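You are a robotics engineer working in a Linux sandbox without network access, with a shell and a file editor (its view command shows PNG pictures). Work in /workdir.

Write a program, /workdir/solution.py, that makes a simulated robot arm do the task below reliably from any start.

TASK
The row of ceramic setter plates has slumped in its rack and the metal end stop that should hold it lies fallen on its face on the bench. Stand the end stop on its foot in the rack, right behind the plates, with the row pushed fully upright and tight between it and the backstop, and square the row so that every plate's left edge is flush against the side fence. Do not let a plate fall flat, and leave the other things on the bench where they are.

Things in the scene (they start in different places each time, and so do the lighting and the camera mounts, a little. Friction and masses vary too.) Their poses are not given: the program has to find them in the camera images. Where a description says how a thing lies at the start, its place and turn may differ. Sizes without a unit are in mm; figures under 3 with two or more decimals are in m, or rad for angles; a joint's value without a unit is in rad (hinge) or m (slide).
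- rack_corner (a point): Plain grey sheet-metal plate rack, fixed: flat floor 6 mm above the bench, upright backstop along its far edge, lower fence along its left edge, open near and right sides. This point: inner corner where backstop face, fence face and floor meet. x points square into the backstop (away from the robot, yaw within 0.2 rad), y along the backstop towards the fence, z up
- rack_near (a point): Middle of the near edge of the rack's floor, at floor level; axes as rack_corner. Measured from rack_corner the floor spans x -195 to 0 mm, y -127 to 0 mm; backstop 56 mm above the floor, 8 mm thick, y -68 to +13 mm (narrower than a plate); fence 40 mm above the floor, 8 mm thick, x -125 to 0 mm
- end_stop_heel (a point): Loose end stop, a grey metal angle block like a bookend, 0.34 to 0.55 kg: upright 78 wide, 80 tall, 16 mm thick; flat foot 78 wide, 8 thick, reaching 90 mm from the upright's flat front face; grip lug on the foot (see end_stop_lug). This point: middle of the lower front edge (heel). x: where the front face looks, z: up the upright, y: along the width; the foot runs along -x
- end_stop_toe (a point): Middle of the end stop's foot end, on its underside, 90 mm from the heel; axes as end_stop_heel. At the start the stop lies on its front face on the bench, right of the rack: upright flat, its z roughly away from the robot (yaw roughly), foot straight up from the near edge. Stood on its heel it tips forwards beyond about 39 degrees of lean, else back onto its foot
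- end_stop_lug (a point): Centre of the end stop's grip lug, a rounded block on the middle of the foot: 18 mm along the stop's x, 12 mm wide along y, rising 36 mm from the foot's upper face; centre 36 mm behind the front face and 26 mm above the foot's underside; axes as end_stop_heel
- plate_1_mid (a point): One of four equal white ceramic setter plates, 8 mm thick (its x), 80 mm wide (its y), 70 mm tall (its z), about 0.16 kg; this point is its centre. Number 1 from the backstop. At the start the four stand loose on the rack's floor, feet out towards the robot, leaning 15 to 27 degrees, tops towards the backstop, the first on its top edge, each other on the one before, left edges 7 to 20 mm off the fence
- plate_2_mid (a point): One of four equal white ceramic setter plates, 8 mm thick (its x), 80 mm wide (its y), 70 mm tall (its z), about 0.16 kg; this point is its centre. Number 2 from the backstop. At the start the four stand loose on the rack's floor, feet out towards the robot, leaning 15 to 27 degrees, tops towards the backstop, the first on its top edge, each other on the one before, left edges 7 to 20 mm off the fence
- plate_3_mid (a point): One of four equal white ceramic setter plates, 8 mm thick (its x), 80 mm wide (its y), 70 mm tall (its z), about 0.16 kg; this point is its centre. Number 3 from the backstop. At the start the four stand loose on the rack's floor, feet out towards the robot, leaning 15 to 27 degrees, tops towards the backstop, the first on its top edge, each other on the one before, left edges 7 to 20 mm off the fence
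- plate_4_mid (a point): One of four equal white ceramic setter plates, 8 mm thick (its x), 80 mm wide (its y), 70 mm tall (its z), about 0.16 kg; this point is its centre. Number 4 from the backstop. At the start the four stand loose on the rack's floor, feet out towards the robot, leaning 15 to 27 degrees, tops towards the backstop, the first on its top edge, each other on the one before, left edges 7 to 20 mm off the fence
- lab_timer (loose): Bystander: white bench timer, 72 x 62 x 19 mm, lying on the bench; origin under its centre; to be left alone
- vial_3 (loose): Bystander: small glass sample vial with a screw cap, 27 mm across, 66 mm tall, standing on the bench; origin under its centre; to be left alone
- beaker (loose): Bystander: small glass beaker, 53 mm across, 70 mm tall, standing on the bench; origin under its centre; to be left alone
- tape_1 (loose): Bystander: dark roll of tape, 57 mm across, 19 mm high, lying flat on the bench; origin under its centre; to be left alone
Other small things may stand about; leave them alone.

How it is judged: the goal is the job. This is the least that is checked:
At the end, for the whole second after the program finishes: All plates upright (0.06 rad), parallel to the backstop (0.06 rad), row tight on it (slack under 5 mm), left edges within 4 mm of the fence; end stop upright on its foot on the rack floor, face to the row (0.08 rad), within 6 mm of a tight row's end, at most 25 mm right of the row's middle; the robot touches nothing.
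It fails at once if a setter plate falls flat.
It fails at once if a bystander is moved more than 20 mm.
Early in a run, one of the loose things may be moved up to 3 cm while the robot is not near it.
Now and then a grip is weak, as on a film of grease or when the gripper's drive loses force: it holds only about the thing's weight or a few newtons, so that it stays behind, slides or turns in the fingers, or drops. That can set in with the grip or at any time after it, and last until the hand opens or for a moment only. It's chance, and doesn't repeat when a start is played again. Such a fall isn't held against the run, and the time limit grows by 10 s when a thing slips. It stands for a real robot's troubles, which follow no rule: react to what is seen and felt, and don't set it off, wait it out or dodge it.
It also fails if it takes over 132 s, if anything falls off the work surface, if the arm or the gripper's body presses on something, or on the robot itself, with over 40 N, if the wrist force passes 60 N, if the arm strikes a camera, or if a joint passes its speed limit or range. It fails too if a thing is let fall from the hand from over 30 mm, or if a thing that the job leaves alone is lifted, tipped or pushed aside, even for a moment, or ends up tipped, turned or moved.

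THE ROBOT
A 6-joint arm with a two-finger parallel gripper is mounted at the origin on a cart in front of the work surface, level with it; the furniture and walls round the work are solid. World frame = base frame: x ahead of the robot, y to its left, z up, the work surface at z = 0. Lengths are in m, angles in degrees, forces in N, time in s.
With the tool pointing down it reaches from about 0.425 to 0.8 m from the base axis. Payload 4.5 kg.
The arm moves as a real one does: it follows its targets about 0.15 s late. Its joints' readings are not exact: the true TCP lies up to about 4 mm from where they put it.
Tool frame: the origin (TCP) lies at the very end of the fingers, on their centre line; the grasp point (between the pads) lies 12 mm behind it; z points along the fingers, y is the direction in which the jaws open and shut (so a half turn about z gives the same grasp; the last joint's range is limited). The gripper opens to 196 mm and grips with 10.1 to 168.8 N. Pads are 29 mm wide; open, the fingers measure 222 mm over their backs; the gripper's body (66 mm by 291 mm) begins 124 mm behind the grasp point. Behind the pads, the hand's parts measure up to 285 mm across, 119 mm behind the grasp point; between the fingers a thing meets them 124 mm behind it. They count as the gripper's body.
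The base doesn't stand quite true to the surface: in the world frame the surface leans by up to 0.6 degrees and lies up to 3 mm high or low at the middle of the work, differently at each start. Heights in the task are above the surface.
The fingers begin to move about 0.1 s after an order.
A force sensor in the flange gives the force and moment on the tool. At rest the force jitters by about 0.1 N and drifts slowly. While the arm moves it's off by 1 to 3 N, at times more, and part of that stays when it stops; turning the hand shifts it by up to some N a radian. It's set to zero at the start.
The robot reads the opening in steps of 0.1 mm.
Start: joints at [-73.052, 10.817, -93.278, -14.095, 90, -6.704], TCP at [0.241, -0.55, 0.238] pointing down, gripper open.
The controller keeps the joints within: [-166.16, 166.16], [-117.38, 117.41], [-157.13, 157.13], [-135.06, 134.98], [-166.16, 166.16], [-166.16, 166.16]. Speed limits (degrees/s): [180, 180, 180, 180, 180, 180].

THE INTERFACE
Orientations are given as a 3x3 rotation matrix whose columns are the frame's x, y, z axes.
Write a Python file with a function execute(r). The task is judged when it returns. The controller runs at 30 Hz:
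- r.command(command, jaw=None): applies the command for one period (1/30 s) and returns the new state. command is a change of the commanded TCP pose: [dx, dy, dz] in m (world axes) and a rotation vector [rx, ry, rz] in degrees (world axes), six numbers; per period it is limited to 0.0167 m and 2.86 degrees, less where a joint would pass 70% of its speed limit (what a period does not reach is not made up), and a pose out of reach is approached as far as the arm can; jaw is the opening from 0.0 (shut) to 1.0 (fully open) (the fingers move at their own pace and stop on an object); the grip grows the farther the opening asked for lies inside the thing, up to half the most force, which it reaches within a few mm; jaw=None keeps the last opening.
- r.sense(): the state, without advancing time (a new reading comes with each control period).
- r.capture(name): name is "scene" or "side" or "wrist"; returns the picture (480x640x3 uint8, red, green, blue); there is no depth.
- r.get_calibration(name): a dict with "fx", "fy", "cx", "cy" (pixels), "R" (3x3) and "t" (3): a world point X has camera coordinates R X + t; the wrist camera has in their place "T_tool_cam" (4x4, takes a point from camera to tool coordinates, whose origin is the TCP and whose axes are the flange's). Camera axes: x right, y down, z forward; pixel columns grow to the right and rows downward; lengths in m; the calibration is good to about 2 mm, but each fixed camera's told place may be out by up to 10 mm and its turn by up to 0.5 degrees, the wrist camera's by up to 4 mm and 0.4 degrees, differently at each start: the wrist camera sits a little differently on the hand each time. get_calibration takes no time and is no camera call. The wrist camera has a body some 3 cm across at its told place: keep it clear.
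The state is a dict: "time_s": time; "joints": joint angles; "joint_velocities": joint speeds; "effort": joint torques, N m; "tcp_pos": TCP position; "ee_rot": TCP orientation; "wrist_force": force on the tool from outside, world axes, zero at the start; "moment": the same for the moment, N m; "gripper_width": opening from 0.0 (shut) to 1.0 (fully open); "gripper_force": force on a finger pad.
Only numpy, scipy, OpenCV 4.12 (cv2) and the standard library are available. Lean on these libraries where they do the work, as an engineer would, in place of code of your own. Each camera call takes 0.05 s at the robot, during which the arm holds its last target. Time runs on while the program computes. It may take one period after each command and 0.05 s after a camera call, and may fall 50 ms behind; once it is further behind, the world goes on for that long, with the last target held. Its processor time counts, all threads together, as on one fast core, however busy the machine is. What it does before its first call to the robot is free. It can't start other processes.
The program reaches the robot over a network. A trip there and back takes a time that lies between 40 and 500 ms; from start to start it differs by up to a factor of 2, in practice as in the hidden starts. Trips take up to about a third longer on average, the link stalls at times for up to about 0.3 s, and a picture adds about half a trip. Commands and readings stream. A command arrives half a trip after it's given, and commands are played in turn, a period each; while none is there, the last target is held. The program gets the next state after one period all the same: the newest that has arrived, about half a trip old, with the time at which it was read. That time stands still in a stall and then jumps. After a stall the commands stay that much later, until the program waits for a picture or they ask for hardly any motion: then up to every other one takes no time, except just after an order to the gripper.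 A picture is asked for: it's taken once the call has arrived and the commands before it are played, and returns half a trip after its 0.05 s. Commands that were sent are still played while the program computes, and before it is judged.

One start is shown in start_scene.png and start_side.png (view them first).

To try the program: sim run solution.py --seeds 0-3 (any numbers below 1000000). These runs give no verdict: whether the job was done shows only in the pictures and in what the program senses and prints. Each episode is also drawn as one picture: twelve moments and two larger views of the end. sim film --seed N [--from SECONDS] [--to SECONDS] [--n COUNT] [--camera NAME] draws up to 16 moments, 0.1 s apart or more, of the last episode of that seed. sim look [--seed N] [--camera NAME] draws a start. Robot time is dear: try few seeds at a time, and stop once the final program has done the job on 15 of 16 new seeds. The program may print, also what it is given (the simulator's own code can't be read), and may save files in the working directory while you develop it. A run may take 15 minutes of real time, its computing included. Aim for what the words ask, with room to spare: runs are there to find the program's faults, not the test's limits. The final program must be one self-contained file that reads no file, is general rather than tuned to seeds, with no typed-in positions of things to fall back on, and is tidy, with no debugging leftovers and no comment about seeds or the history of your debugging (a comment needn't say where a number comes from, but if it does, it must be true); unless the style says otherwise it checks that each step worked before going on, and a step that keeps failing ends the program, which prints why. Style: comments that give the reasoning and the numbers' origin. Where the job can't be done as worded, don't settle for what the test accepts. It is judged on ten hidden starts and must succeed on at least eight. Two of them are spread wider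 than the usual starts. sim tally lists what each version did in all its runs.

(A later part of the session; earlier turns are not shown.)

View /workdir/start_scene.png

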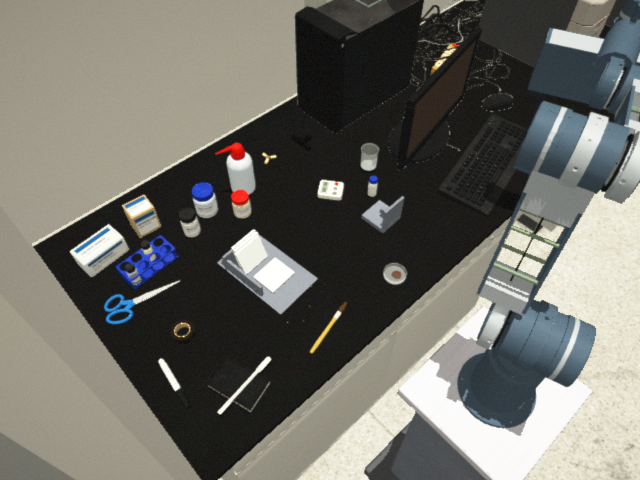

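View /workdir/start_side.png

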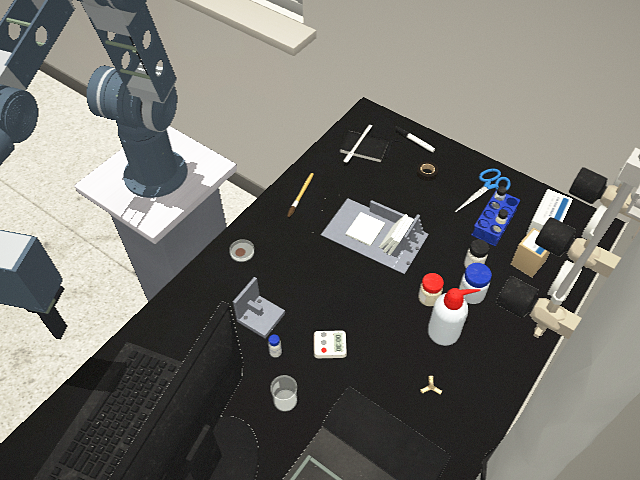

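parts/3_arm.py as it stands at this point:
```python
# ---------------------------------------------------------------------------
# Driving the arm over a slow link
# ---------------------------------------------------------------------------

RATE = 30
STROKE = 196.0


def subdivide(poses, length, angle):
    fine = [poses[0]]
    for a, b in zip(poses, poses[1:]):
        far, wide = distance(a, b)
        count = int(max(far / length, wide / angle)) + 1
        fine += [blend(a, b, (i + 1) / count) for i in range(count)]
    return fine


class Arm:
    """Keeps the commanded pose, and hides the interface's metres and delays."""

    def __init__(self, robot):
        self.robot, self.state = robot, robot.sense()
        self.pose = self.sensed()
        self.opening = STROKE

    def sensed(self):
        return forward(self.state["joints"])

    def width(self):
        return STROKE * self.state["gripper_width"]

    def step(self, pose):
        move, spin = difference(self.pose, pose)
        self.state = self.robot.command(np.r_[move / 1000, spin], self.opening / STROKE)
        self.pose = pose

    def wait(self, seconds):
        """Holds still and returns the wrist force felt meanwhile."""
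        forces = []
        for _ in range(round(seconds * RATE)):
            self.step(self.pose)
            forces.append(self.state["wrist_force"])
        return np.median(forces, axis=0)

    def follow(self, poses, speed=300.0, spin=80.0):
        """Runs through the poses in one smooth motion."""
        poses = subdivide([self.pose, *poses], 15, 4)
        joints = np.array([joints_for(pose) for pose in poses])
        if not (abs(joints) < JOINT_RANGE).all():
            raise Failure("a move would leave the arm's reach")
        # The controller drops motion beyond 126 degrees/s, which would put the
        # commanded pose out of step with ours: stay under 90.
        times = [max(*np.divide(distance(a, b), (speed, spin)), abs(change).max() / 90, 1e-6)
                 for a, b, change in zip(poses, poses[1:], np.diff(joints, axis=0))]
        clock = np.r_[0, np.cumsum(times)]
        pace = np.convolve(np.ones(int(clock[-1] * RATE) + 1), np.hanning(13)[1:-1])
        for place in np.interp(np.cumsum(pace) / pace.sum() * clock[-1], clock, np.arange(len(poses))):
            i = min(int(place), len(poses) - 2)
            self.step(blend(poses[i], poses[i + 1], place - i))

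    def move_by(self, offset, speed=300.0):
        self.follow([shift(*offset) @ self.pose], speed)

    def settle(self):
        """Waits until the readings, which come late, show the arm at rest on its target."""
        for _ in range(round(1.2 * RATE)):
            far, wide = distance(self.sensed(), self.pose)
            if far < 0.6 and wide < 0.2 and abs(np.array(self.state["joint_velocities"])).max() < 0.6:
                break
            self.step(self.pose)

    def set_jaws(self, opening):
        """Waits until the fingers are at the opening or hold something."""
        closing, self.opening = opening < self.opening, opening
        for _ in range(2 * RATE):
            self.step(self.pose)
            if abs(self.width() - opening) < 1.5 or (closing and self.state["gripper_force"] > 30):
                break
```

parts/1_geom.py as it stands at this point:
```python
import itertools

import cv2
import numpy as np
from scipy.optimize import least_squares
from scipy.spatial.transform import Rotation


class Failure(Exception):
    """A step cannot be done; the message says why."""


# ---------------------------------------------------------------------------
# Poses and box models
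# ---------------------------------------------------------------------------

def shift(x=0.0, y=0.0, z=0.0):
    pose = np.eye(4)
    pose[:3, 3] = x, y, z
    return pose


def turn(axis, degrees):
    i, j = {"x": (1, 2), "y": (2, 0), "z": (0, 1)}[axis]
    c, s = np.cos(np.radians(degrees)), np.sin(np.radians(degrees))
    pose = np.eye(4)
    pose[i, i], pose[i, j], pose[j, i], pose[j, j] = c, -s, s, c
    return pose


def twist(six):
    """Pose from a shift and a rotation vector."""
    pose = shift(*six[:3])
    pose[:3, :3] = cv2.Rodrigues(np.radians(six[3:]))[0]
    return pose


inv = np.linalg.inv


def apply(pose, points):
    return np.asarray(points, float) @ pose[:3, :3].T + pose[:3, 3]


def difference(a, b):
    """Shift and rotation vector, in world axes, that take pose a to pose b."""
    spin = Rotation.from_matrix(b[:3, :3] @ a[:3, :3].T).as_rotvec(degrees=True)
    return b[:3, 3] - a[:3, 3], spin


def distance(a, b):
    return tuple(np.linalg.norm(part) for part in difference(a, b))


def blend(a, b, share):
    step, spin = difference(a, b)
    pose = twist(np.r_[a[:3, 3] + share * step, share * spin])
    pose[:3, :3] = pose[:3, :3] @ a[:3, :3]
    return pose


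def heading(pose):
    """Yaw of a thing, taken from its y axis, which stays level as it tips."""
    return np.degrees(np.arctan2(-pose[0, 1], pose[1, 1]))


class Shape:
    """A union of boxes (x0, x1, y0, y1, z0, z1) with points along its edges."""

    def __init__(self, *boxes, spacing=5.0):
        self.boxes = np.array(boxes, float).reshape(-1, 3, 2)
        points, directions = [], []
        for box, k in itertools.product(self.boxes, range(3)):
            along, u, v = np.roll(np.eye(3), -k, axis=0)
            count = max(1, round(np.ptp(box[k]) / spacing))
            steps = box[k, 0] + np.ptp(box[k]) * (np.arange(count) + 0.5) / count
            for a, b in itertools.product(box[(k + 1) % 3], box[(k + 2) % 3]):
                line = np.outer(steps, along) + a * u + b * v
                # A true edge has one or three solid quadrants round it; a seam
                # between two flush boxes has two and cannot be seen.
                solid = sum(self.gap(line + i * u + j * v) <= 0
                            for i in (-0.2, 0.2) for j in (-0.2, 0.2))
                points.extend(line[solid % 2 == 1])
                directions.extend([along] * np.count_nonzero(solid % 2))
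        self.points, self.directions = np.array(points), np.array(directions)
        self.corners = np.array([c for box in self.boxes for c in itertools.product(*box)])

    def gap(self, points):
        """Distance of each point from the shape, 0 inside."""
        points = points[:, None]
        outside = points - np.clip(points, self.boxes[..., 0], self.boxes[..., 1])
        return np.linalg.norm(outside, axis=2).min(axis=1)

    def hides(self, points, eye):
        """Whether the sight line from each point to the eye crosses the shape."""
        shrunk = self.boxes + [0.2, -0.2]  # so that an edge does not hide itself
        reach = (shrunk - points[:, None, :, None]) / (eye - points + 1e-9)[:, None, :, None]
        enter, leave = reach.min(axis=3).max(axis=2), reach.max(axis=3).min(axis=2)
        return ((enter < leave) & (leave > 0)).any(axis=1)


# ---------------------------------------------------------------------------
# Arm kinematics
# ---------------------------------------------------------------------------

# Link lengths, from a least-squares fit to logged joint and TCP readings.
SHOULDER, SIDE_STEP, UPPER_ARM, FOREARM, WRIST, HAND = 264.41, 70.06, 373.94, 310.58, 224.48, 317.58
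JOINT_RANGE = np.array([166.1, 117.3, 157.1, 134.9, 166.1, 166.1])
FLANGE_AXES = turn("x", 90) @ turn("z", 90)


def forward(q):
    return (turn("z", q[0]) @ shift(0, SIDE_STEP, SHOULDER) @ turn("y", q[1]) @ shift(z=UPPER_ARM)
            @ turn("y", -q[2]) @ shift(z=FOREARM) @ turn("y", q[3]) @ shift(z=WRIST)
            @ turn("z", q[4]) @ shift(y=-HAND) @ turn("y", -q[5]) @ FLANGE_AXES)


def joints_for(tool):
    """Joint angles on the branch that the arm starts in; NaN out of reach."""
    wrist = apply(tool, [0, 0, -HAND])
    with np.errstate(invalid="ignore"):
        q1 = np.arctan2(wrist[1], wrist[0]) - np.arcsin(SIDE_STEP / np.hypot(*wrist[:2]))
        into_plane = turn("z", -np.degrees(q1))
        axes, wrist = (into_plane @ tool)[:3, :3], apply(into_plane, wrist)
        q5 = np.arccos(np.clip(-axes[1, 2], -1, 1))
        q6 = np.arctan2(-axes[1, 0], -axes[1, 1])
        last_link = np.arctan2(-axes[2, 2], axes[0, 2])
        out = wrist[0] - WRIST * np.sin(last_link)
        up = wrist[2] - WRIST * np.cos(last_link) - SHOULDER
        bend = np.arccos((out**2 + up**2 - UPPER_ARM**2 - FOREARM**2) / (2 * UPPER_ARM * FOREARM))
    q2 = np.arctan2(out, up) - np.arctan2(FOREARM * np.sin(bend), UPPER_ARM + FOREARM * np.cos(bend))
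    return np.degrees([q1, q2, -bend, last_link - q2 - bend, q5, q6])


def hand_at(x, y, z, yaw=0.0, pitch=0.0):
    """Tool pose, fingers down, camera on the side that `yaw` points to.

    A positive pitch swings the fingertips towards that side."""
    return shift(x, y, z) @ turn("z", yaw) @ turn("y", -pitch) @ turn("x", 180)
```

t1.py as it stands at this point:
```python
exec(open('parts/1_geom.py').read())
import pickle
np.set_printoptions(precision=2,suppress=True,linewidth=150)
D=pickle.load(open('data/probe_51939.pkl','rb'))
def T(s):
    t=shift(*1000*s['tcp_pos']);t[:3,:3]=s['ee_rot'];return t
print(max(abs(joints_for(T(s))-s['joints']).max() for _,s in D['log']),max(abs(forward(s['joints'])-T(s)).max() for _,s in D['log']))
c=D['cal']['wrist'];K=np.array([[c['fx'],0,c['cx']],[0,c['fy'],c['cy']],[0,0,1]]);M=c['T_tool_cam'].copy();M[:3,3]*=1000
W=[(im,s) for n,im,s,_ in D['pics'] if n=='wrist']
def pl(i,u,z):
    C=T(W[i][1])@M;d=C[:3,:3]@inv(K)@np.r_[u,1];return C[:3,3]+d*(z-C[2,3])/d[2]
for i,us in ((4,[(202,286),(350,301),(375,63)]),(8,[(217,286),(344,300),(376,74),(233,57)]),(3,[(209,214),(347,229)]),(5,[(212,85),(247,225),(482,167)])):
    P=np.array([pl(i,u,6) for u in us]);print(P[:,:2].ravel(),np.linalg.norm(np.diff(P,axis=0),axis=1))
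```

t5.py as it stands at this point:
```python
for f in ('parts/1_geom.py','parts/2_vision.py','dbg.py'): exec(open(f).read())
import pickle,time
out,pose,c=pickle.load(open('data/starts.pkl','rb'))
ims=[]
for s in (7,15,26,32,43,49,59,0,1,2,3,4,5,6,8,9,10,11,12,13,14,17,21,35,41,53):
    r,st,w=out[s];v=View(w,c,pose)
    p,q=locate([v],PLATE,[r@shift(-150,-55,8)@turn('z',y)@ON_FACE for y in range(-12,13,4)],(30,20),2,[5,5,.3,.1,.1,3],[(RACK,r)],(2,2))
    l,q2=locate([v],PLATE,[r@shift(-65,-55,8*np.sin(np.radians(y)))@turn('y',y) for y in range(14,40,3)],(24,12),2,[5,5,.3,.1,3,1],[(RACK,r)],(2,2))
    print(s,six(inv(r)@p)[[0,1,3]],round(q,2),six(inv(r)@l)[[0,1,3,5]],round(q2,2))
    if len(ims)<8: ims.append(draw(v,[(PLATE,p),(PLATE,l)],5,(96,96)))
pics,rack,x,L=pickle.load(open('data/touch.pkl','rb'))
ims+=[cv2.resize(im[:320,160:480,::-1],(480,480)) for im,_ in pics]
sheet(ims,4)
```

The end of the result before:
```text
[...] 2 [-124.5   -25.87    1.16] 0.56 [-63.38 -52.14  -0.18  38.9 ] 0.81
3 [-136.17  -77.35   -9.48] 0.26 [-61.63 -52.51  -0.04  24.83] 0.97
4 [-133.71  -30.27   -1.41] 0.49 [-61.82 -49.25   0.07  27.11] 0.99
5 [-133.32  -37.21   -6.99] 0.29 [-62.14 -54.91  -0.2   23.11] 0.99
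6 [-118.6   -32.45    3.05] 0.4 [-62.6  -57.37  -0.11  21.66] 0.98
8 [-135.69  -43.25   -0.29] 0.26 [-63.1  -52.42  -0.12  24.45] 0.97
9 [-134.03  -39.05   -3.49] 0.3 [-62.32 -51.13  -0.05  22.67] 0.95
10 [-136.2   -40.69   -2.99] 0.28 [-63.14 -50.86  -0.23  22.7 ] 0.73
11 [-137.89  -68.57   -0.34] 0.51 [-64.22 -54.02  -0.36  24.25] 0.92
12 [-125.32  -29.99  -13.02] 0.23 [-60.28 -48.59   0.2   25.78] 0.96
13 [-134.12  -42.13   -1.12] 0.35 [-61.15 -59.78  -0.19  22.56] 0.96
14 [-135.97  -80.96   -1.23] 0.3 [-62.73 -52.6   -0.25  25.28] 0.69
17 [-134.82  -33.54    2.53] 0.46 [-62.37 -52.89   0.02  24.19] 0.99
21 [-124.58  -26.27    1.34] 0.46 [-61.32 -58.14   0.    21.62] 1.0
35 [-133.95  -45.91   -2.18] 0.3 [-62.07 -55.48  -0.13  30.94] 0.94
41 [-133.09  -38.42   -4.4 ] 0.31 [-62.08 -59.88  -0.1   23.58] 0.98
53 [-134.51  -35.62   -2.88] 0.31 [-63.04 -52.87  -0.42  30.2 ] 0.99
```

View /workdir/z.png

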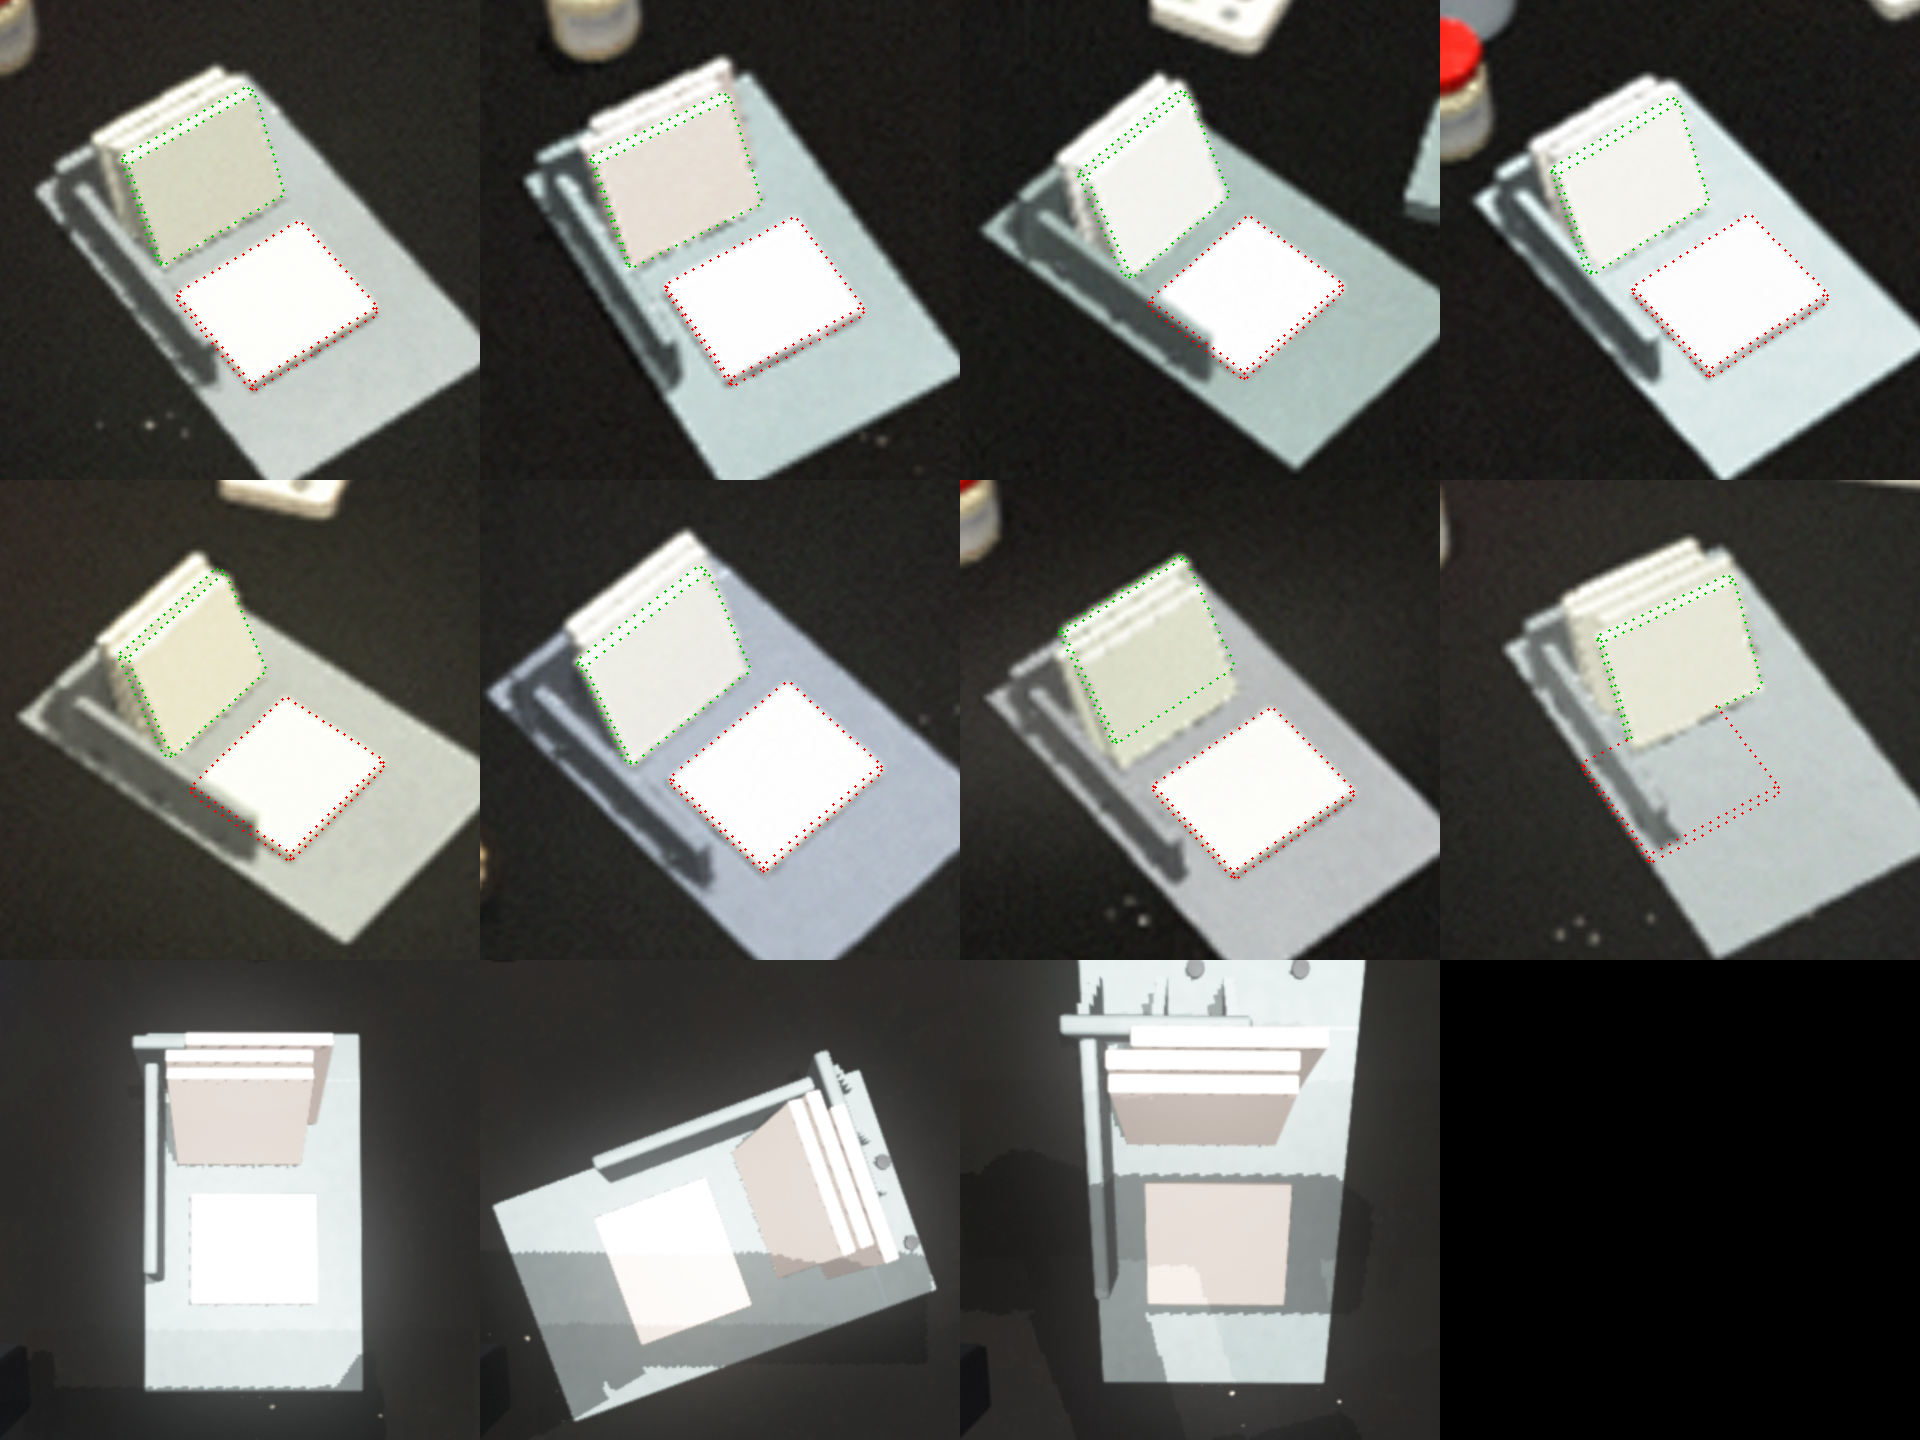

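```bash
cd /workdir; cat > parts/0_doc.py <<'E'
"""Stands the fallen end stop in the plate rack, tightens the row and squares it.

1. The scene camera finds rack and stop roughly. Three wrist pictures then fix the
   rack's pose and the wrist camera's true mount together.
2. A plate that lies flat in the rack is slid off the fence and leant on the row.
3. The stop is taken by its lug with the hand tilted, rolled onto its foot over a
   free spot of the bench and set down.
4. It is taken again from above, set into the rack and pushed until the row is tight.
5. The back of the shut fingers pushes the plates against the fence.

A picture after every step decides what comes next, so a slip only means that a
step is done again. Lengths are in mm, angles in degrees, poses are 4x4 matrices.
"""
E
python3 - <<'E'
s=open('/workdir/parts/3_arm.py').read()
s=s.replace('''        self.opening = STROKE

''','''        self.opening = STROKE
        self.held_width = None

''',1)
s=s.replace('''        self.pose = pose

''','''        self.pose = pose
        if self.held_width and self.width() < self.opening + 0.8:
            self.held_width = None
            raise Slip("the fingers have closed on nothing")

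''',1)
i=s.index('    def set_jaws')
s=s[:i]+'''    def grip(self, width):
        """Closes on a thing `width` thick; from then on, losing it raises Slip."""
        self.opening = width - SQUEEZE
        for _ in range(round(1.5 * RATE)):
            self.step(self.pose)
            if self.state["gripper_force"] > 15 and self.width() < width + 1.5:
                break
        self.wait(0.1)
        if abs(self.width() - width) > 2:
            raise Slip(f"the fingers closed to {self.width():.1f} mm, not {width:.0f}")
        self.held_width = width

    def release(self, opening):
        self.held_width, self.opening = None, opening
        for _ in range(round(1.5 * RATE)):
            self.step(self.pose)
            if self.width() > opening - 2:
                break

    def press(self, direction, travel, force, lead, free=0.0):
        """Moves along `direction` until it is resisted with `force`; True if it was.

        A force is felt about 0.5 s after the command that causes it, too late to
        stop. So the command is kept within `lead` of the sensed position, which
        caps the force at lead x stiffness whatever the delay. Over the first
        `free` mm, where nothing rigid is expected, the lead is 4 mm."""
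        self.settle()
        zero = self.wait(0.15)
        start, origin = self.pose, self.sensed()[:3, 3]
        ahead, felt = 0.0, [0.0] * 3
        overdue = 0
        while overdue < 0.7 * RATE:
            moved = (self.sensed()[:3, 3] - origin) @ direction
            felt.append((zero - self.state["wrist_force"]) @ direction)
            if min(felt[-3:]) > force:
                self.step(shift(*direction * moved) @ start)  # takes the load off again
                return True
            limit = max(moved + lead, min(moved + 4, free))
            # The least speed, 0.5 mm/s, builds up force where the contact is soft.
            ahead = min(ahead + np.clip(limit - ahead, 0.5 / RATE, 3 * (limit - moved) / RATE), travel)
            overdue += ahead == travel
            self.step(shift(*direction * ahead) @ start)
        return False

    def touch_down(self, travel):
        # Measured on the rack: 27 N/mm downwards, and under 1 N of noise at this pace.
        return self.press(-UP, travel, force=3.0, lead=0.8)


'''
s=s.replace('''STROKE = 196.0
''','''STROKE = 196.0
SQUEEZE = 3.5  # how far inside a thing the jaws are asked to close
UP = np.array([0.0, 0.0, 1.0])
''')
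open('/workdir/parts/3_arm.py','w').write(s)
s=open('/workdir/parts/1_geom.py').read()
s=s.replace('''says why."""
''','''says why."""


class Slip(Exception):
    """A thing is not where the hand expects it; let go, look and try again."""
''',1)
open('/workdir/parts/1_geom.py','w').write(s)
E
cat > parts/4_plan.py <<'E'
# ---------------------------------------------------------------------------
# Where there is room
# ---------------------------------------------------------------------------

# The fixed furniture is black on a black bench, so it is kept out of by rule. These
# boxes were triangulated from the two fixed cameras and are about 10 mm oversize.
FURNITURE = [
    (Shape((0, 25, -420, 0, 0, 305), (-40, 0, -290, -100, 0, 120), spacing=25.0),
     shift(560, -305) @ turn("z", 10)),  # monitor and its stand
    (Shape((-165, 0, -450, 0, 0, 28), spacing=60.0), shift(470, -355) @ turn("z", 12)),  # keyboard
]
# Tool frame: the gripper's body, the wrist behind it, the camera.
HAND_BODY = Shape((-33, 33, -146, 146, -262, -131), (-36, 36, -36, 36, -375, -262),
                  (58, 96, -32, 6, -264, -226), spacing=20.0)
LUG_CENTRE = shift(-36, 0, 28)
# Carried this low, the stop clears the rack's floor, and if it slips it lands as it hung.
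CARRY_HEIGHT = 20.0
CLUTTER_HEIGHT = 75.0  # the tallest bystander, the beaker, has 70


class Room:
    """Answers whether hand and stop fit, given the rack and the clutter in the pictures."""

    def __init__(self, rack, views=(), stop=None):
        self.rack = rack
        self.walls = [(Shape(BACKSTOP, FENCE, *SLUMPED_ROW.boxes.reshape(-1, 6), spacing=60.0), rack),
                      *FURNITURE]
        self.clutter = cKDTree(self.carve(views, stop) if views else np.empty((0, 3)))

    def carve(self, views, stop):
        """Points over the bench that may be filled: no picture shows dark bench through them."""
        cells = np.mgrid[290:760:6, -400:330:6, 5:CLUTTER_HEIGHT:13].reshape(3, -1).T
        empty, bright, covered = np.zeros((3, len(cells)), bool)
        for view in views:
            light = cv2.medianBlur(view.picture[:view.rows].max(axis=2).astype(np.uint8), 5)
            # Opening wipes out every small thing and leaves the bench with its glare.
            bench = cv2.morphologyEx(light, cv2.MORPH_OPEN, np.ones((101, 101), np.uint8))
            label = (light > np.maximum(bench, np.median(light)) + 28).astype(np.uint8)
            for shape, pose in [(RACK, self.rack), (SLUMPED_ROW, self.rack), (STOP, stop), *view.blockers]:
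                for corners in view.project(apply(pose, shape.corners)).reshape(-1, 8, 2):
                    hull = cv2.convexHull(np.rint(corners).astype(np.int32))
                    cv2.fillConvexPoly(label, hull, 2)  # known things tell nothing either way
                    cv2.polylines(label, [hull], True, 2, 9)
            u, v = np.rint(view.project(cells)).astype(int).T
            inside = (u >= 0) & (u < label.shape[1]) & (v >= 0) & (v < label.shape[0])
            seen = label[v[inside], u[inside]]
            empty[inside] |= seen == 0
            bright[inside] |= seen == 1
            covered |= inside
        return cells[~empty & (bright | (~covered & (cells[:, 2] < 20)))]

    def clearance(self, points, limit):
        gaps = np.minimum(self.clutter.query(points, distance_upper_bound=limit)[0], limit)
        for shape, pose in self.walls:
            gaps = np.minimum(gaps, shape.gap(apply(inv(pose), points)))
        return gaps

    def fits(self, tool):
        """Whether the arm can take this pose with its hand clear of everything."""
        q = joints_for(tool)
        # Beyond these the forearm folds onto the shoulder or the wrist nears its singularity.
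        if not ((abs(q) < JOINT_RANGE - 5).all() and -151 < q[2] < -15 and 22 < q[4] < 158):
            return False
        points = apply(tool, HAND_BODY.points)
        if points[:, 2].min() < 30 or np.hypot(*points[:, :2].T).min() < 170:
            return False  # the bench, or the robot's own column
        return (self.clearance(points, 7).min() > 6
                and all(HAND_BODY.gap(apply(inv(tool) @ pose, shape.corners)).min() > 6
                        for shape, pose in FURNITURE))

    def allows(self, tools):
        return all(map(self.fits, tools[::-1])) and all(map(self.fits, subdivide(tools, 25, 6)))

    def free_spots(self, near, count):
        """The roomiest places right of the rack to turn the stop over, not far from `near`."""
        spots = np.mgrid[370:521:15, -280:-79:15, 10:11].reshape(3, -1).T.astype(float)
        room = np.minimum(self.clearance(spots, 120), RACK.gap(apply(inv(self.rack), spots)))
        merit = room - 0.2 * np.linalg.norm(spots[:, :2] - near[:2], axis=1)
        merit[room < 74] = -np.inf  # the stop's corners reach 67 from its lug
        for _ in range(count):
            if np.isfinite(merit.max()):
                best = spots[merit.argmax()]
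                merit[np.linalg.norm(spots - best, axis=1) < 40] = -np.inf
                yield best[:2]

    def route(self, start, goal, grasp):
        """Poses that carry the stop from `start` to `goal`; None if there is no way.

        It goes low and round the clutter if it can, else over the top."""
        a, b = (start @ LUG_CENTRE)[:3, 3], (goal @ LUG_CENTRE)[:3, 3]
        side = np.cross(UP, b - a) / max(np.linalg.norm(b - a), 60)
        swing, hang = heading(goal) - heading(start), shift(*-b) @ goal
        rim = apply(hang, STOP.points)
        rim = rim[rim[:, 2] < rim[:, 2].min() + 3][::2]
        share, knots = np.linspace(0, 1, 19), np.linspace(0, 1, 4)
        options = []
        for first, second, turned in itertools.product((0, -35, 35, -70, 70), (0, -35, 35, -70, 70),
                                                       (knots, (0, 0, 0.3, 1), (0, 1, 1, 1))):
            places = a + np.outer(knots, b - a) + np.outer((0, first, second, 0), side)
            yaws = swing * (np.array(turned) - 1)
            options.append((np.linalg.norm(np.diff(places, axis=0), axis=1).sum(), places, yaws))
        ranked = []
        for length, places, yaws in sorted(options, key=lambda option: option[0]):
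            track = np.column_stack([np.interp(share, knots, column) for column in (*places.T, yaws)])
            swept = np.vstack([apply(shift(x, y, z) @ turn("z", yaw), rim) for x, y, z, yaw in track])
            gaps = self.clearance(swept, 20).reshape(len(share), -1).min(axis=1)
            if gaps.min() > 6:
                ranked.append((gaps.mean() - 0.01 * length,
                               [shift(*p) @ turn("z", yaw) @ hang for p, yaw in zip(places, yaws)]))
                if gaps.mean() > 19:
                    break
        routes = [poses for _, poses in sorted(ranked, key=lambda entry: -entry[0])[:3]]
        over = shift(z=CLUTTER_HEIGHT + 15 - CARRY_HEIGHT)
        routes.append([start, over @ start, over @ goal, goal])
        return next((poses for poses in routes if self.allows([pose @ grasp for pose in poses])), None)


def above(tool):
    """Where the hand comes from and leaves to: the tips higher than anything it handles."""
    rise = max(115 - tool[2, 3], 0)
    return shift(*(-0.25 * rise * tool[:2, 2]), rise) @ tool


def lug_grasp(angle):
    """Tool pose in the stop's frame: 0 is along the foot, 90 straight down onto it.

    The fingertips' corners, 15.5 from their centre line, stay 4.5 off upright and foot."""
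    sin, cos = np.sin(np.radians(angle)), np.cos(np.radians(angle))
    return hand_at(-20.5 - 15.5 * sin, 0, max(12.5 + 15.5 * cos, 20), pitch=90 - angle)


def lying_at(spot, yaw, height):
    """Pose of the stop face down with its lug over `spot`."""
    return shift(*spot, height - LUG_CENTRE[0, 3]) @ turn("z", yaw) @ ON_FACE @ inv(LUG_CENTRE)


def rolled(pose, angle):
    """The stop turned about its lug, from its face towards its foot."""
    return pose @ LUG_CENTRE @ turn("y", -angle) @ inv(LUG_CENTRE)


def plan_roll(room, stop):
    """Grasp and route after which a quarter turn stands the stop up; None if there is none.

    This near its base the arm can point the fingers only 15 to 20 degrees outwards
    but far sideways, so the stop is first yawed until the roll is partly sideways."""
    lifted = shift(z=CARRY_HEIGHT) @ stop
    spots = list(room.free_spots((stop @ LUG_CENTRE)[:3, 3], 3))
    for angle in (40, 33, 26):
        grasp = lug_grasp(angle)
        if not room.allows([above(stop @ grasp), stop @ grasp]):
            continue
        for spot, yaw in itertools.product(spots, (35, 20, 50, 65, 80)):
            goal = lying_at(spot, yaw, lifted[2, 3])
            down = shift(z=-CARRY_HEIGHT - 8) @ rolled(goal, 90) @ grasp
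            if room.allows([*(rolled(goal, a) @ grasp for a in (0, 45, 90)), down, above(down)]):
                route = room.route(lifted, goal, grasp)
                if route:
                    return grasp, route
    return None


def plan_shift(room, stop):
    """Grasp and route that bring the lying stop to where the roll has room.

    Pinching the raised foot turns the hand's long body by 90 degrees and lets it
    lean away from the monitor."""
    lifted = shift(z=CARRY_HEIGHT) @ stop
    for spot in room.free_spots((stop @ LUG_CENTRE)[:3, 3], 6):
        goal = lying_at(spot, 20, lifted[2, 3])
        if not plan_roll(room, shift(8, -8, -CARRY_HEIGHT) @ goal):
            continue
        for lean, flip in itertools.product((0, 15, -15, 30, -30, 45, -45), (90, -90)):
            grasp = shift(-62, 0, 4) @ inv(ON_FACE) @ hand_at(0, 0, 0, flip, lean)
            if room.allows([above(stop @ grasp), stop @ grasp]) and room.fits(above(goal @ grasp)):
                route = room.route(lifted, goal, grasp)
                if route:
                    return grasp, route
    return None


E
sed -i 's/^from scipy.spatial.transform import Rotation/from scipy.spatial import cKDTree\nfrom scipy.spatial.transform import Rotation/' parts/1_geom.py
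cat > t6.py <<'E'
for f in ('parts/1_geom.py','parts/2_vision.py','parts/3_arm.py','parts/4_plan.py','dbg.py'): exec(open(f).read())
import pickle,time
out,pose,c=pickle.load(open('data/starts.pkl','rb'))
for s,(r,st,w) in enumerate(out):
    room=Room(r);a=np.linspace(0,6.28,40);room.clutter=cKDTree(np.vstack([np.c_[350+36*np.cos(a),-65+36*np.sin(a),0*a+z] for z in (5,18,31)]))
    t=time.time();p=plan_roll(room,st);k='roll'
    if not p: p=plan_shift(room,st);k='SHIFT'
    if not p: print(s,'NONE',six(st));continue
    g,ro=p
    print(s,k,six(st)[[0,1,3]].round(),round(np.degrees(np.arccos(g[0,2]))),(ro[-1]@LUG_CENTRE)[:2,3],round(heading(ro[-1])),round(ro[1][2,3]),joints_for(rolled(ro[-1],90)@g).round() if k=='roll' else '','%.2f'%(time.time()-t))
E
OMP_NUM_THREADS=1 python3 t6.py
```

```text
0 SHIFT [ 353. -229.  -11.] 0 [ 475. -160.] 20 20  0.16
1 roll [ 512. -225.   49.] 40 [ 490. -160.] 35 21 [ -55.   37. -150.  -97.  140.  -90.] 0.02
2 SHIFT [ 439. -289.   -8.] 30 [ 520. -175.] 20 20  0.04
3 SHIFT [ 459. -267.    4.] 0 [ 520. -175.] 20 20  0.04
4 SHIFT [ 440. -146.  -38.] 0 [ 490. -145.] 20 20  0.03
5 SHIFT [ 421. -154.  -23.] 0 [ 490. -145.] 20 20  0.12
6 SHIFT [ 352. -283.    6.] 0 [ 490. -175.] 20 20  0.08
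7 SHIFT [ 402. -161.  -14.] 0 [ 475. -160.] 20 20  0.17
8 SHIFT [ 439. -272.  -29.] 45 [ 520. -175.] 20 20  0.04
9 SHIFT [ 445. -234.   29.] 0 [ 505. -190.] 20 20  0.03
10 roll [ 399. -173.   12.] 40 [ 445. -190.] 35 20 [ -62.   26. -150.  -78.  139. -101.] 0.02
11 SHIFT [ 510. -162.  -13.] 0 [ 520. -175.] 20 20  0.03
12 roll [ 530. -224.   24.] 40 [ 520. -145.] 35 20 [ -50.   42. -147. -105.  140.  -83.] 0.02
13 roll [ 492. -173.   13.] 40 [ 520. -115.] 50 20 [ -48.   28. -139.  -68.  139. -102.] 0.02
14 roll [ 533. -207.    2.] 40 [ 445. -190.] 50 20 [ -60.   19. -134.  -40.  136. -120.] 0.04
15 roll [ 569. -160.   53.] 40 [ 520. -130.] 35 20 [ -49.   45. -149. -110.  140.  -81.] 0.02
16 SHIFT [ 410. -193.   12.] 0 [ 475. -160.] 20 20  0.03
17 SHIFT [ 456. -243.   10.] 0 [ 505. -190.] 20 20  0.03
18 NONE [ 390.07 -262.23    0.2   -46.59   -0.     89.86]
19 SHIFT [ 409. -269.   -4.] 15 [ 505. -190.] 20 19  0.03
20 NONE [ 356.86 -250.64   -0.16  -23.48    0.01   90.05]
21 SHIFT [ 533. -223.  -19.] 0 [ 520. -190.] 20 20  0.03
22 SHIFT [ 399. -234.   20.] 0 [ 505. -190.] 20 20  0.03
23 SHIFT [ 359. -221.  -59.] 0 [ 475. -160.] 20 20  0.04
24 roll [ 516. -180.    8.] 40 [ 430. -205.] 50 20 [ -63.   18. -133.  -36.  135. -123.] 0.04
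25 SHIFT [ 405. -167.   -7.] 0 [ 490. -190.] 20 20  0.03
26 roll [ 480. -204.   32.] 40 [ 430. -220.] 50 20 [ -64.   19. -130.  -33.  135. -124.] 0.02
27 NONE [ 364.4  -212.99   -0.31   10.68    0.03   89.62]
28 roll [ 513. -161.   20.] 40 [ 520. -145.] 35 20 [ -50.   42. -147. -105.  140.  -83.] 0.02
29 roll [ 402. -132.  -26.] 26 [ 490. -145.] 50 90 [ -57.   26. -133.  -37.  149. -125.] 0.18
30 SHIFT [ 364. -245.   26.] 0 [ 475. -160.] 20 20  0.03
31 NONE [ 367.45 -260.85   -0.45   10.3     0.01   89.91]
32 roll [ 462. -113.    8.] 40 [ 505. -130.] 50 20 [ -50.   26. -139.  -63.  139. -106.] 0.02
33 SHIFT [ 422. -200.    1.] 0 [ 475. -175.] 20 20  0.03
34 roll [ 433. -157.   11.] 40 [ 475. -160.] 50 19 [ -55.   22. -137.  -51.  138. -113.] 0.02
35 SHIFT [ 491. -247.  -27.] 15 [ 520. -190.] 20 20  0.04
36 roll [ 498. -163.   24.] 40 [ 520. -145.] 35 20 [ -50.   42. -147. -105.  140.  -83.] 0.02
37 roll [ 473. -172.   46.] 40 [ 490. -145.] 50 20 [ -53.   23. -138.  -57.  138. -109.] 0.02
38 NONE [ 351.7  -204.22    0.27  -35.91   -0.04   89.93]
39 SHIFT [ 425. -200.  -13.] 0 [ 490. -175.] 20 20  0.03
40 SHIFT [ 422. -231.   29.] 0 [ 520. -190.] 20 20  0.03
41 roll [ 523. -238.    4.] 40 [ 520. -145.] 35 19 [ -50.   43. -147. -105.  140.  -83.] 0.02
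42 NONE [ 447.88 -278.96   -0.22   15.97    0.02   89.71]
43 roll [ 446. -198.   40.] 40 [ 415. -205.] 35 21 [ -67.   20. -150.  -65.  139. -108.] 0.02
44 SHIFT [ 388. -165.    1.] 0 [ 475. -160.] 20 20  0.03
45 SHIFT [ 455. -184.    3.] 0 [ 490. -175.] 20 20  0.03
46 NONE [ 426.48 -207.81   -0.42  -32.9     0.     89.81]
47 SHIFT [ 391. -274.   -8.] 0 [ 475. -160.] 20 19  0.04
48 roll [ 350. -256.   12.] 26 [ 370. -250.] 35 89 [ -80.   19. -135.  -23.  145. -137.] 0.02
49 SHIFT [ 387. -170.  -24.] 0 [ 490. -145.] 20 20  0.17
50 SHIFT [ 434. -151.  -31.] 0 [ 490. -145.] 20 20  0.12
51 SHIFT [ 480. -132.  -17.] 0 [ 505. -145.] 20 20  0.03
52 roll [ 400. -169.   40.] 40 [ 445. -190.] 35 21 [ -62.   26. -150.  -78.  139. -101.] 0.02
53 roll [ 500. -159.   15.] 40 [ 520. -145.] 35 20 [ -50.   42. -147. -105.  140.  -83.] 0.02
54 SHIFT [ 510. -139.  -29.] 0 [ 520. -160.] 20 20  0.03
55 NONE [ 370.13 -223.83   -0.64  -28.48    0.02   89.91]
56 NONE [ 414.5  -185.04    0.04   -1.62   -0.02   90.04]
57 roll [ 340. -255.   -7.] 26 [ 370. -250.] 35 91 [ -80.   19. -135.  -23.  145. -137.] 0.02
58 SHIFT [ 462. -228.  -42.] 30 [ 520. -175.] 20 20  0.04
59 NONE [ 370.99 -247.26   -0.37   26.23    0.01   89.85]
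60 SHIFT [ 357. -240.   -3.] 0 [ 475. -160.] 20 19  0.14
61 roll [ 540. -169.   -4.] 40 [ 520. -130.] 35 20 [ -49.   45. -149. -110.  140.  -81.] 0.02
62 SHIFT [ 403. -233.  -48.] 0 [ 475. -160.] 20 20  0.04
63 roll [ 562. -101.   -7.] 40 [ 520. -100.] 50 20 [ -46.   29. -141.  -73.  140. -100.] 0.02
64 NONE [ 366.83 -229.28   -0.01  -34.68   -0.04   89.99]
65 SHIFT [ 502. -295.  -18.] 30 [ 520. -175.] 20 90  0.08
66 NONE [ 414.92 -267.78   -0.16  -10.75    0.02   89.84]
67 SHIFT [ 480. -191.   12.] 0 [ 505. -190.] 20 20  0.03
68 SHIFT [ 386. -189.  -26.] 0 [ 490. -160.] 20 20  0.03
69 roll [ 424. -156.   12.] 40 [ 445. -190.] 35 20 [ -62.   26. -150.  -78.  139. -101.] 0.02
70 SHIFT [ 412. -176.    7.] 0 [ 475. -160.] 20 20  0.03
71 SHIFT [ 415. -235.    7.] 0 [ 475. -160.] 20 20  0.04
```

```bash
cd /workdir; cat > t7.py <<'E'
for f in ('parts/1_geom.py','parts/2_vision.py','parts/3_arm.py','parts/4_plan.py','dbg.py'): exec(open(f).read())
import pickle,time
out,pose,c=pickle.load(open('data/starts.pkl','rb'))
A=[]
for s,(r,st,w) in enumerate(out):
    room=Room(r);A.append(next((a for a in range(45,-1,-5) if room.allows([above(st@lug_grasp(a)),st@lug_grasp(a)])),-5))
print(np.unique(A,return_counts=True))
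for spot in ((400,-220),(450,-180)):
 for a in (30,25,20):
  for yaw in (20,35,50,65,80):
    T=rolled(lying_at(spot,yaw,-8),90)@lug_grasp(a);P=apply(T,HAND_BODY.points)
    print(spot,a,yaw,joints_for(T).round(),joints_for(above(T)).round(),P[:,2].min().round(),np.hypot(*P[:,:2].T).min().round(),room.clearance(P,50).min().round())
E
python3 t7.py
```

```text
(array([-5,  0,  5, 10, 15, 20, 25, 30, 35, 40, 45]), array([ 6,  3,  6,  5, 12,  4, 11,  2,  1,  4, 18]))
(400, -220) 30 20 [ -76.   58. -162. -119.  149. -102.] [ -79.    7. -159.  -60.  149. -108.] 63.0 210.0 35.0
(400, -220) 30 35 [ -74.   26. -145.  -52.  145. -124.] [ -76.    5. -137.  -19.  144. -128.] 63.0 264.0 35.0
(400, -220) 30 50 [ -70.   25. -126.  -20.  139. -139.] [ -72.   13. -118.    2.  137. -141.] 63.0 302.0 35.0
(400, -220) 30 65 [ -66.   30. -109.   -1.  131. -150.] [ -67.   22. -100.   17.  130. -151.] 63.0 334.0 35.0
(400, -220) 30 80 [ -61.   37.  -94.   13.  123. -158.] [ -62.   31.  -84.   29.  122. -158.] 63.0 375.0 23.0
(400, -220) 25 20 [ -78.   56. -161. -110.  154. -109.] [ -81.    7. -157.  -51.  153. -116.] 52.0 207.0 24.0
(400, -220) 25 35 [ -75.   27. -142.  -41.  148. -131.] [ -78.    7. -134.  -11.  147. -135.] 52.0 264.0 24.0
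(400, -220) 25 50 [ -71.   28. -122.  -11.  141. -145.] [ -73.   17. -114.    9.  139. -147.] 52.0 302.0 24.0
(400, -220) 25 65 [ -66.   34. -104.    7.  133. -154.] [ -68.   27.  -95.   24.  131. -156.] 52.0 336.0 24.0
(400, -220) 25 80 [ -61.   41.  -88.   21.  125. -161.] [ -62.   36.  -78.   36.  124. -162.] 52.0 378.0 23.0
(400, -220) 20 20 [ -80.   52. -159.  -96.  158. -117.] [ -83.    7. -154.  -39.  156. -124.] 41.0 206.0 13.0
(400, -220) 20 35 [ -77.   28. -137.  -30.  151. -139.] [ -79.   11. -130.   -2.  149. -143.] 41.0 264.0 13.0
(400, -220) 20 50 [ -72.   31. -117.   -2.  143. -152.] [ -74.   21. -109.   17.  141. -153.] 41.0 302.0 13.0
(400, -220) 20 65 [ -67.   38.  -98.   15.  134. -159.] [ -69.   31.  -90.   31.  133. -160.] 41.0 338.0 13.0
(400, -220) 20 80 [ -62.   46.  -81.   28.  126. -165.] [ -63.   41.  -72.   43.  124. -166.] 41.0 382.0 13.0
(450, -180) 30 20 [ -66.   81. -157. -155.  150.  -82.] [ -69.   43. -167. -122.  150.  -88.] 63.0 220.0 41.0
(450, -180) 30 35 [ -65.   38. -150.  -82.  148. -110.] [ -68.    8. -146.  -43.  148. -115.] 63.0 262.0 35.0
(450, -180) 30 50 [ -63.   27. -132.  -35.  143. -130.] [ -65.   12. -124.  -10.  142. -133.] 63.0 314.0 35.0
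(450, -180) 30 65 [ -59.   30. -113.   -9.  136. -143.] [ -61.   21. -105.   10.  135. -145.] 63.0 345.0 21.0
(450, -180) 30 80 [ -54.   36.  -96.    8.  128. -153.] [ -56.   30.  -86.   25.  127. -154.] 63.0 381.0 0.0
(450, -180) 25 20 [ -68.   85. -155. -155.  155.  -85.] [ -71.   49. -168. -123.  155.  -93.] 52.0 216.0 31.0
(450, -180) 25 35 [ -67.   38. -149.  -73.  152. -116.] [ -70.   10. -143.  -35.  151. -122.] 52.0 261.0 24.0
(450, -180) 25 50 [ -64.   29. -128.  -25.  146. -136.] [ -66.   15. -120.   -2.  144. -139.] 52.0 314.0 24.0
(450, -180) 25 65 [ -60.   33. -108.   -1.  138. -149.] [ -62.   25. -100.   17.  137. -150.] 52.0 346.0 25.0
(450, -180) 25 80 [ -55.   40.  -90.   16.  130. -157.] [ -56.   35.  -81.   32.  129. -158.] 52.0 384.0 0.0
(450, -180) 20 20 [ -69.   88. -154. -154.  160.  -88.] [ -73.   51. -167. -119.  160.  -99.] 41.0 213.0 20.0
(450, -180) 20 35 [ -68.   36. -146.  -60.  156. -124.] [ -71.   11. -140.  -24.  155. -130.] 41.0 260.0 13.0
(450, -180) 20 50 [ -65.   31. -123.  -15.  148. -144.] [ -67.   19. -116.    7.  147. -146.] 41.0 314.0 13.0
(450, -180) 20 65 [ -61.   37. -103.    8.  140. -155.] [ -62.   29.  -95.   25.  138. -156.] 41.0 347.0 27.0
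(450, -180) 20 80 [ -56.   45.  -84.   25.  131. -162.] [ -57.   40.  -75.   39.  130. -162.] 41.0 387.0 0.0
```

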